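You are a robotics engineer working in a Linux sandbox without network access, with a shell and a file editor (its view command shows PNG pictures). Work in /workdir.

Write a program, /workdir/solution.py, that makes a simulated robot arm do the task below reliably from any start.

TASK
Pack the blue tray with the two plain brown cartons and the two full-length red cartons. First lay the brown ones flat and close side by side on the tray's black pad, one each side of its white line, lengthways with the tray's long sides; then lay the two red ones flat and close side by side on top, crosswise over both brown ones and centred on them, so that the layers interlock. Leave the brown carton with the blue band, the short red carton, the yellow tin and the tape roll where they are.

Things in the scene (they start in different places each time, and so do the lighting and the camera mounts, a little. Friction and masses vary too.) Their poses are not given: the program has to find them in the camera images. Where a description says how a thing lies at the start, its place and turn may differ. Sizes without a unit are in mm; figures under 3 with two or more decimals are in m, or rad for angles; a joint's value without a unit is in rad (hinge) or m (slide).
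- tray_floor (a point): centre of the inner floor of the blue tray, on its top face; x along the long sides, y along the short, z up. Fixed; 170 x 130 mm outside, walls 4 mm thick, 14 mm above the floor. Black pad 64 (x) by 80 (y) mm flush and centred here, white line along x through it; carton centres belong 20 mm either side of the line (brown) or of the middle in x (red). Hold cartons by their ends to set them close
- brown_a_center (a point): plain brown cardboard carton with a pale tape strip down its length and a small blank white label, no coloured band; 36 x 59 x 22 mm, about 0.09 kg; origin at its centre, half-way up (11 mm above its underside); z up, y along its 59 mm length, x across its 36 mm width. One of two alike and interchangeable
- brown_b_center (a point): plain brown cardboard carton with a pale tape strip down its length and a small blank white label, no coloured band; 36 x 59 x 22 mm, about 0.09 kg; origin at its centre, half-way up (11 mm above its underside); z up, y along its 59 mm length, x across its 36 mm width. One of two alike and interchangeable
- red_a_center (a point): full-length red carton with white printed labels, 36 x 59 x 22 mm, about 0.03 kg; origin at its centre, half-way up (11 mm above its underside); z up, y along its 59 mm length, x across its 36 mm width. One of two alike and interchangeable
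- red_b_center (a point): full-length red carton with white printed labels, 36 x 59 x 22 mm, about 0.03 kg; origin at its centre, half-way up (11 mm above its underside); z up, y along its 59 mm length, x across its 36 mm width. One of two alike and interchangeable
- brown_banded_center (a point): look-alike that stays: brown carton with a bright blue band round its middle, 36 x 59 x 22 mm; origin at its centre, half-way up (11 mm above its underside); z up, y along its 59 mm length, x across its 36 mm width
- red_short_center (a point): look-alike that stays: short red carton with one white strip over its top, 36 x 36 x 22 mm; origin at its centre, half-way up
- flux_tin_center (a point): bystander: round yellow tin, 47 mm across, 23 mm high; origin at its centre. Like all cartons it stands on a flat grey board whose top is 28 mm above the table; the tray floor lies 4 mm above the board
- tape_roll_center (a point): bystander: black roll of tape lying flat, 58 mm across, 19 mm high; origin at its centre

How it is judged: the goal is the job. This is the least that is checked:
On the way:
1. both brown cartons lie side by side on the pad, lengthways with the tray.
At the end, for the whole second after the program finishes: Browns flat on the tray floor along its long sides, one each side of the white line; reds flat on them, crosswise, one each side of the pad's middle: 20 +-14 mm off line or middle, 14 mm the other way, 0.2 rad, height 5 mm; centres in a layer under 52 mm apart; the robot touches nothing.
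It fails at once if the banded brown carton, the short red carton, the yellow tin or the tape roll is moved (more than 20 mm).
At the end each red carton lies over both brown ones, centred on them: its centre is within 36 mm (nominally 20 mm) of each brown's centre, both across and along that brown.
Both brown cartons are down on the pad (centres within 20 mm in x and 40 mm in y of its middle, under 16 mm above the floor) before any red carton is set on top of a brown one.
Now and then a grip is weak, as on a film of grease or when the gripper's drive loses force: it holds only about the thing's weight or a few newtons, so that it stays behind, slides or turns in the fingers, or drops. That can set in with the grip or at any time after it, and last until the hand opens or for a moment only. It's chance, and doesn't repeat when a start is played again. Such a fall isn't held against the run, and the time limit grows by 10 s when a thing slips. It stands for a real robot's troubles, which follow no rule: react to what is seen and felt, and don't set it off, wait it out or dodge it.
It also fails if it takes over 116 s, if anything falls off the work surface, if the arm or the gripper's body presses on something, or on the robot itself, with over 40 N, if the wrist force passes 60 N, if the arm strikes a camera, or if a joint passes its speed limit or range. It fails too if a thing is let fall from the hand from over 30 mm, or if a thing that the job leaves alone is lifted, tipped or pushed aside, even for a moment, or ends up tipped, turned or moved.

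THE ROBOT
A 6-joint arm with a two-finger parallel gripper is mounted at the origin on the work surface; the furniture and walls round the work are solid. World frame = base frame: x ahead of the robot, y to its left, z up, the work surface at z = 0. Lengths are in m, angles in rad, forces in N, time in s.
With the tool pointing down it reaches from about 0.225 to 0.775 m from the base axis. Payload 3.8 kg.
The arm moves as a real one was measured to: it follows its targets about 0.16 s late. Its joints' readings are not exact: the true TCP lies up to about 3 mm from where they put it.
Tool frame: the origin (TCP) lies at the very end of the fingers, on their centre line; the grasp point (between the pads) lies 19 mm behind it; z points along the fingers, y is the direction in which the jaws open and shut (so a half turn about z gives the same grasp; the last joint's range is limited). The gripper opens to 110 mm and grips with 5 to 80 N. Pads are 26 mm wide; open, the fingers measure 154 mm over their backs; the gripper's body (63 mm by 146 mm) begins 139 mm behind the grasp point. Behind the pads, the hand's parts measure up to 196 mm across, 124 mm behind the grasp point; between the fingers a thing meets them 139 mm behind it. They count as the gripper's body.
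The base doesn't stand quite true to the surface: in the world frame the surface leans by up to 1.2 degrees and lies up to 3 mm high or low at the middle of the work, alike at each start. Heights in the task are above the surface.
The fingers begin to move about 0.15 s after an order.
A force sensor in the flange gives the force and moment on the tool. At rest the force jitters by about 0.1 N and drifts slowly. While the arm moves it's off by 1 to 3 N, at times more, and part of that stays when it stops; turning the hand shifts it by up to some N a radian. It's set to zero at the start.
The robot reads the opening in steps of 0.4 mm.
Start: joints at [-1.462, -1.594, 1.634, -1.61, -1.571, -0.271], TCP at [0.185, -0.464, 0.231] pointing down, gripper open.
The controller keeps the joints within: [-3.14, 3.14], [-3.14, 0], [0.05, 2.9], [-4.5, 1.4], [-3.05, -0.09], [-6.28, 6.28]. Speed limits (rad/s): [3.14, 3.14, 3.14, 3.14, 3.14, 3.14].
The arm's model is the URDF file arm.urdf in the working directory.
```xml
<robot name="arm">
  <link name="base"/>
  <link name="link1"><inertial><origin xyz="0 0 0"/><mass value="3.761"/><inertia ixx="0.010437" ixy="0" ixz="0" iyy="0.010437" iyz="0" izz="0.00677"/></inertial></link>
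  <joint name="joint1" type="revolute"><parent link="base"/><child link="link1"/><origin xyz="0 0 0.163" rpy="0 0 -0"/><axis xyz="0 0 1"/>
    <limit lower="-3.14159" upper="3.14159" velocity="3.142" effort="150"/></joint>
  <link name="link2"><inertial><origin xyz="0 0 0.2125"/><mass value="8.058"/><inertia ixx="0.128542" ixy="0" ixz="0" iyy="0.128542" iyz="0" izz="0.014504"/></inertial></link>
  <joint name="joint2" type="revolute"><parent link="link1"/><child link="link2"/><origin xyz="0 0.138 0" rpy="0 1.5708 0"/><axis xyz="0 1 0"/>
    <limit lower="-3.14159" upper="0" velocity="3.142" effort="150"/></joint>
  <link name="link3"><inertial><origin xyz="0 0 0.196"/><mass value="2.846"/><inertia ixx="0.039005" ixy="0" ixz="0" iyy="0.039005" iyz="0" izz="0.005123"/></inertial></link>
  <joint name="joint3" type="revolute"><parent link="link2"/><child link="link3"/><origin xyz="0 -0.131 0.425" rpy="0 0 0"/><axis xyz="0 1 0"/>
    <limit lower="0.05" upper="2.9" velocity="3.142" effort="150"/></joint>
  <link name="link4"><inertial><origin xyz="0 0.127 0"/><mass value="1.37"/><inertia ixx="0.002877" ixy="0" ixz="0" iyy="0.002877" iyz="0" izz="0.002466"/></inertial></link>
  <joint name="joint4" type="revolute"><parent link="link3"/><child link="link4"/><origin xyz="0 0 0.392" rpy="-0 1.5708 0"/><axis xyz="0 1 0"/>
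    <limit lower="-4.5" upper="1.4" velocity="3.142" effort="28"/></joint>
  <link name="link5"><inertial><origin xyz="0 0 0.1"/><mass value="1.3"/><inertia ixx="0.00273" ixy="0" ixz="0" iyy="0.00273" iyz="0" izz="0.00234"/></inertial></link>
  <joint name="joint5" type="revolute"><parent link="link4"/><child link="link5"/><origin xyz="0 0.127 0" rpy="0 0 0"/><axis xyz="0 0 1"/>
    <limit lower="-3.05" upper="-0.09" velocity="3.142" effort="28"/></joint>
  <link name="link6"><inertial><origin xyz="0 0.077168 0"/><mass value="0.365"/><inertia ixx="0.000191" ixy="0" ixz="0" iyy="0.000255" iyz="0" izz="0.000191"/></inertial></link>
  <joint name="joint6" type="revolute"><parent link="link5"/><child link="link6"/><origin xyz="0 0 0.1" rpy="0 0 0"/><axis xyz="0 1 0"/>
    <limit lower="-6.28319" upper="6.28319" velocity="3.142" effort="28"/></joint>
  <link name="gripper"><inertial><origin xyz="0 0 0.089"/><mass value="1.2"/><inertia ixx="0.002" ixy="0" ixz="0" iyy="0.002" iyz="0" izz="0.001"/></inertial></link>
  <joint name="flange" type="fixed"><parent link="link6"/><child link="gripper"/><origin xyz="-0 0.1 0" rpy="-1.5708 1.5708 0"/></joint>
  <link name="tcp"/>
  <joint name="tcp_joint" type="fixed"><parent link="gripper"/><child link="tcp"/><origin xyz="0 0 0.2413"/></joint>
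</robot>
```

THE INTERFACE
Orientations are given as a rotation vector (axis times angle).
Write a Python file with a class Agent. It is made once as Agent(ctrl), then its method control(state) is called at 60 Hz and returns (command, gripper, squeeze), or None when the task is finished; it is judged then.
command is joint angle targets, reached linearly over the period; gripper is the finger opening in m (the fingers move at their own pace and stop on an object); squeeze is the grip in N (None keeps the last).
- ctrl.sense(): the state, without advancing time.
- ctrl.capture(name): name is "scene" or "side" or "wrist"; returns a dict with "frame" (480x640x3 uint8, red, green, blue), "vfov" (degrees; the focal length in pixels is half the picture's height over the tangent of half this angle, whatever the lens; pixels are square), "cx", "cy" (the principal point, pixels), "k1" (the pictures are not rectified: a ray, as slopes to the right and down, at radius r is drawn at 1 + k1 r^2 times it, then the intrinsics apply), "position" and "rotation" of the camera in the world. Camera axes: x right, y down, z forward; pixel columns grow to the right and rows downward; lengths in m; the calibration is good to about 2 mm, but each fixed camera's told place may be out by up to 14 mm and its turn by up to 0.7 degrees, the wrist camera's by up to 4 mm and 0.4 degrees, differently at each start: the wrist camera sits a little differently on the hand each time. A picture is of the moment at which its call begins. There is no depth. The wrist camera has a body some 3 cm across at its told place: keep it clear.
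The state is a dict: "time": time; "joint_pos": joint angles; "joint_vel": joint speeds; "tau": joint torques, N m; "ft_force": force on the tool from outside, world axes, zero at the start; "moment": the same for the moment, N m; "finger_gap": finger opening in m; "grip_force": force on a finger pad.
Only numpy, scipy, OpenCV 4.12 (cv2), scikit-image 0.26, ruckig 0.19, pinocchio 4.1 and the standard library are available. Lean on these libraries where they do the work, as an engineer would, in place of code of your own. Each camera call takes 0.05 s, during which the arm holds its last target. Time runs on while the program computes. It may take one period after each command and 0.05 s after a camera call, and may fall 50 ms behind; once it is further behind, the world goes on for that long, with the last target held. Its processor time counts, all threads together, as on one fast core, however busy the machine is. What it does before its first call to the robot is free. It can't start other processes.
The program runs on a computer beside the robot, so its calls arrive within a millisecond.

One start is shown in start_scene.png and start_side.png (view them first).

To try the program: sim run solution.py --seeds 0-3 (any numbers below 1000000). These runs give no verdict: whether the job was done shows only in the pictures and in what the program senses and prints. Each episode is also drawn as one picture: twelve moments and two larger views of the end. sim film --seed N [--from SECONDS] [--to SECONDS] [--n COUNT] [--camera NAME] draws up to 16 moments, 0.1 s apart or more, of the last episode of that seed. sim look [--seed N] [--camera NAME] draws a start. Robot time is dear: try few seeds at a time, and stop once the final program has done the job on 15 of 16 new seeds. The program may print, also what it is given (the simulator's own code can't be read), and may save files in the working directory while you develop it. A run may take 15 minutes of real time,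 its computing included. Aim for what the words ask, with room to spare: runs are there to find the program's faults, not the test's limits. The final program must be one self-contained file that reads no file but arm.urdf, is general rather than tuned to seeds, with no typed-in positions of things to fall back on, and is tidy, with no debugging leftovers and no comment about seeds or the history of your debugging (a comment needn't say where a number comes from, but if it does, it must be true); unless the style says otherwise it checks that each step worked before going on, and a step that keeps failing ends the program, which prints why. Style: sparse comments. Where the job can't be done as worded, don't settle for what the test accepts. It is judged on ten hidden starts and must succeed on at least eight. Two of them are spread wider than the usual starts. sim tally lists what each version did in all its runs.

View /workdir/start_scene.png

View /workdir/start_side.png

```bash
cd /workdir; ls -la; sim --help; nproc; python3 --version
```

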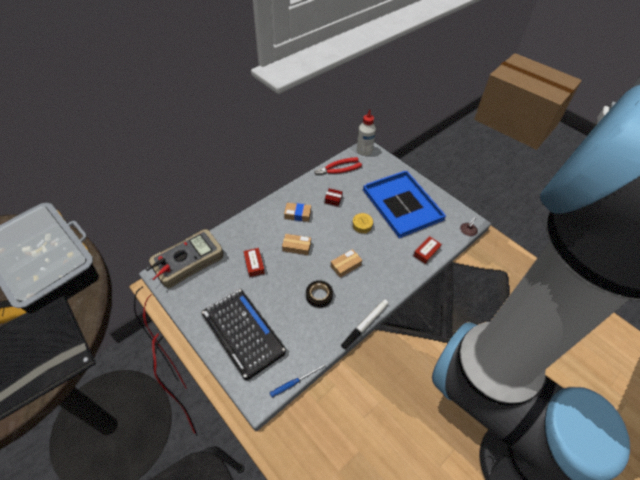

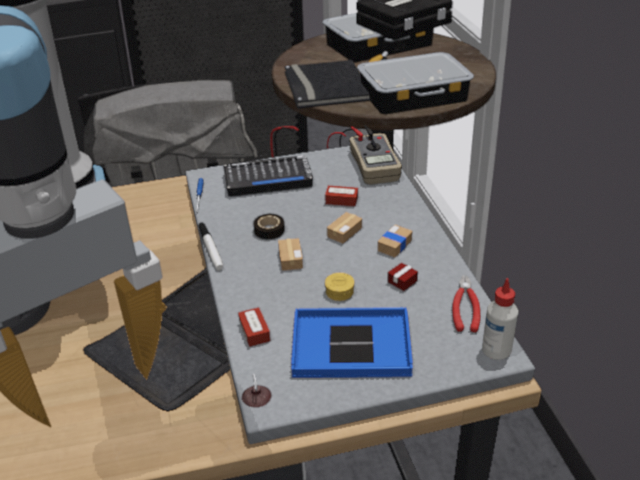

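```text
total 888
drwxr-xr-x  3 agent agent   4096 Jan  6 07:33 .
drwxr-xr-x 23 root  root    4096 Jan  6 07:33 ..
-rw-r--r--  1 agent agent   2853 Jan  1  1970 arm.urdf
drwxr-xr-x  2 agent agent   4096 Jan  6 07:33 pics
-rw-r--r--  1 agent agent 485132 Jan  1  1970 start_scene.png
-rw-r--r--  1 agent agent 401522 Jan  1  1970 start_side.png
usage: sim [-h] {run,look,film,tally} ...

positional arguments:
  {run,look,film,tally}

options:
  -h, --help            show this help message and exit
4
Python 3.13.15
```

```bash
cd /workdir; for c in run look film tally; do sim $c --help; done; ls pics; cat > probe.py <<'E'
import numpy as np, pickle
class Agent:
    def __init__(s,c): s.c=c
    def control(s,st):
        print(st)
        for n in ("scene","side","wrist"):
            d=s.c.capture(n); print(n,{k:v for k,v in d.items() if k!='frame'})
        return None
E
sim run probe.py --seeds 0; sim look --seed 1 --camera wrist; sim look --seed 1; ls pics
```

```text
usage: sim run [-h] [--seeds SEEDS] [--film] program

positional arguments:
  program

options:
  -h, --help     show this help message and exit
  --seeds SEEDS
  --film
usage: sim look [-h] [--seed SEED] [--camera CAMERA]

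options:
  -h, --help       show this help message and exit
  --seed SEED
  --camera CAMERA
usage: sim film [-h] [--seed SEED] [--from START] [--to STOP] [--n N]
                [--camera CAMERA]

options:
  -h, --help       show this help message and exit
  --seed SEED
  --from START
  --to STOP
  --n N
  --camera CAMERA
usage: sim tally [-h] [program]

positional arguments:
  program

options:
  -h, --help  show this help message and exit
seed 0: ran (1.45 s)
  peaks (forces smoothed over 0.04 s; joint_speed as a share of its limit): {'wrist_N': 0.04, 'joint_speed': 0.0}
  printed:
    {'time': 0.0, 'joint_pos': array([-1.46232 , -1.594308,  1.633836, -1.610292, -1.5708  , -0.271344]), 'joint_vel': array([ 7.77867253e-04,  3.32463935e-05, -4.37024156e-04, -8.74040952e-04,
           -8.41204181e-04, -2.80614303e-04]), 'tau': array([ 4.83068182e-01, -2.36776547e+01, -2.45407973e+01, -2.79677241e+00,
            5.58190272e-02,  1.32211126e-03]), 'ft_force': array([0., 0., 0.]), 'moment': array([-3.16337642e-05, -4.45097168e-04,  2.69243906e-04]), 'grip_force': 0.0, 'finger_gap': 0.110495}
    scene {'vfov': 58.35370135622477, 'cx': 318.42454378400464, 'cy': 234.2404837089329, 'k1': -0.04367487921698572, 'position': array([0.13816128, 0.34230688, 0.79065289]), 'rotation': array([-1.05145138,  2.54735884, -0.87287911])}
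    side {'vfov': 34.05762580815165, 'cx': 328.762494979211, 'cy': 243.16338499856099, 'k1': -0.16981227435820045, 'position': array([ 0.28189319, -1.07340447,  0.83245593]), 'rotation': array([-2.16978962,  0.33432657, -0.11373833])}
    wrist {'vfov': 50.69561303734558, 'cx': 320.06041160738, 'cy': 241.30576728059359, 'k1': 0.0004959759947944425, 'position': array([ 0.20709515, -0.545352  ,  0.45315572]), 'rotation': array([ 0.58110912, -3.015386  , -0.38123971])}
1 run
picture: /workdir/pics/look_1.png
picture: /workdir/pics/look_2.png
look_1.png
look_2.png
```

View /workdir/pics/look_1.png

View /workdir/pics/look_2.png

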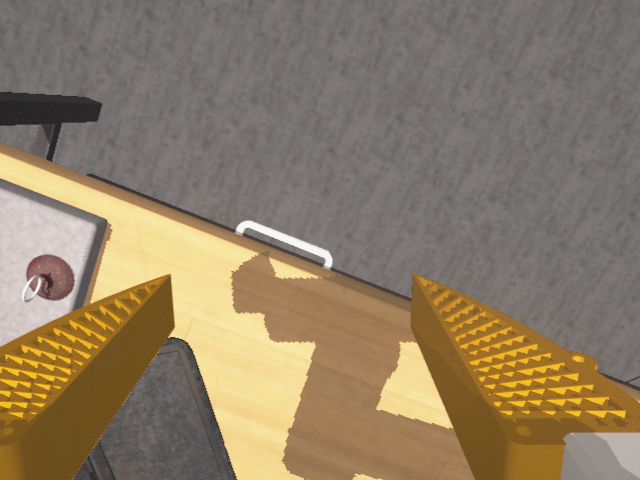

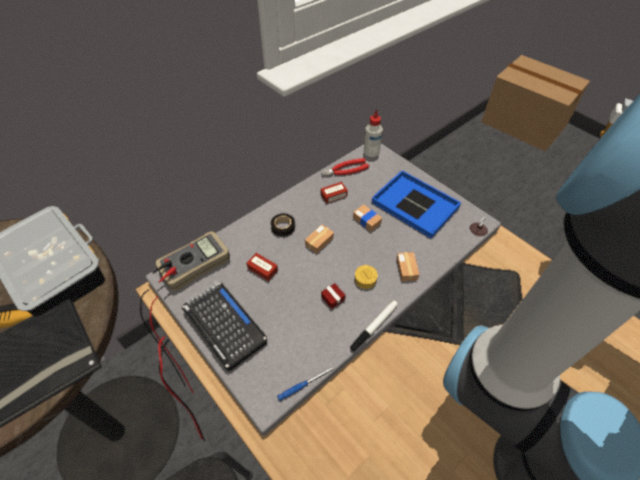

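```bash
cd /workdir; for s in 2 3 4 5 6 7 8 9 10; do sim look --seed $s --camera side; done; python3 - <<'E'
import cv2,numpy as np
ims=[cv2.imread(f'pics/look_{i}.png')[100:460,140:580] for i in range(3,12)]
cv2.imwrite('m.png',np.vstack([np.hstack(ims[i*3:i*3+3]) for i in range(3)]))
import pinocchio as pin
from scipy.spatial.transform import Rotation as R
m=pin.buildModelFromUrdf('arm.urdf');d=m.createData()
q=np.array([-1.46232 , -1.594308,  1.633836, -1.610292, -1.5708  , -0.271344])
pin.framesForwardKinematics(m,d,q);T=d.oMf[m.getFrameId('tcp')];print(T)
C=pin.SE3(R.from_rotvec([ 0.58110912, -3.015386  , -0.38123971]).as_matrix(),np.array([ 0.20709515, -0.545352  ,  0.45315572]))
print(T.inverse()*C)
def bp(uv,vfov,cx,cy,k1,p,r,z):
    f=240/np.tan(np.radians(vfov/2));x=(np.array(uv)-[cx,cy])/f;y=x.copy()
    for _ in range(10): y=x/(1+k1*y@y)
    v=R.from_rotvec(r).apply([*y,1]);return (np.array(p)+v*(z-p[2])/v[2]).round(3)
for uv in [(141,272),(377,143),(491,222),(253,425),(403,203),(367,150),(254,262)]:
    print(uv,bp(uv,58.35,318.4,234.2,-.0437,[0.13816128, 0.34230688, 0.79065289],[-1.05145138,  2.54735884, -0.87287911],.028))
E
```

View /workdir/m.png

```text
picture: /workdir/pics/look_3.png
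picture: /workdir/pics/look_4.png
picture: /workdir/pics/look_5.png
picture: /workdir/pics/look_6.png
picture: /workdir/pics/look_7.png
picture: /workdir/pics/look_8.png
picture: /workdir/pics/look_9.png
picture: /workdir/pics/look_10.png
picture: /workdir/pics/look_11.png
  R =
    -0.37075     0.928733 -4.53536e-06
    0.928733      0.37075  4.04042e-05
 3.92062e-05  1.07677e-05           -1
  p =  0.185362 -0.464351  0.231086

  R =
-0.000904411     0.968558     0.248787
          -1  -0.00095279  7.40451e-05
 0.000308759    -0.248787     0.968558
  p =  -0.0832769 -0.00984386   -0.222073

(141, 272) [0.754 0.261 0.028]
(377, 143) [ 0.666 -0.409  0.028]
(491, 222) [ 0.3   -0.383  0.028]
(253, 425) [0.349 0.289 0.028]
(403, 203) [ 0.482 -0.286  0.028]
(367, 150) [ 0.667 -0.369  0.028]
(254, 262) [0.603 0.074 0.028]
```

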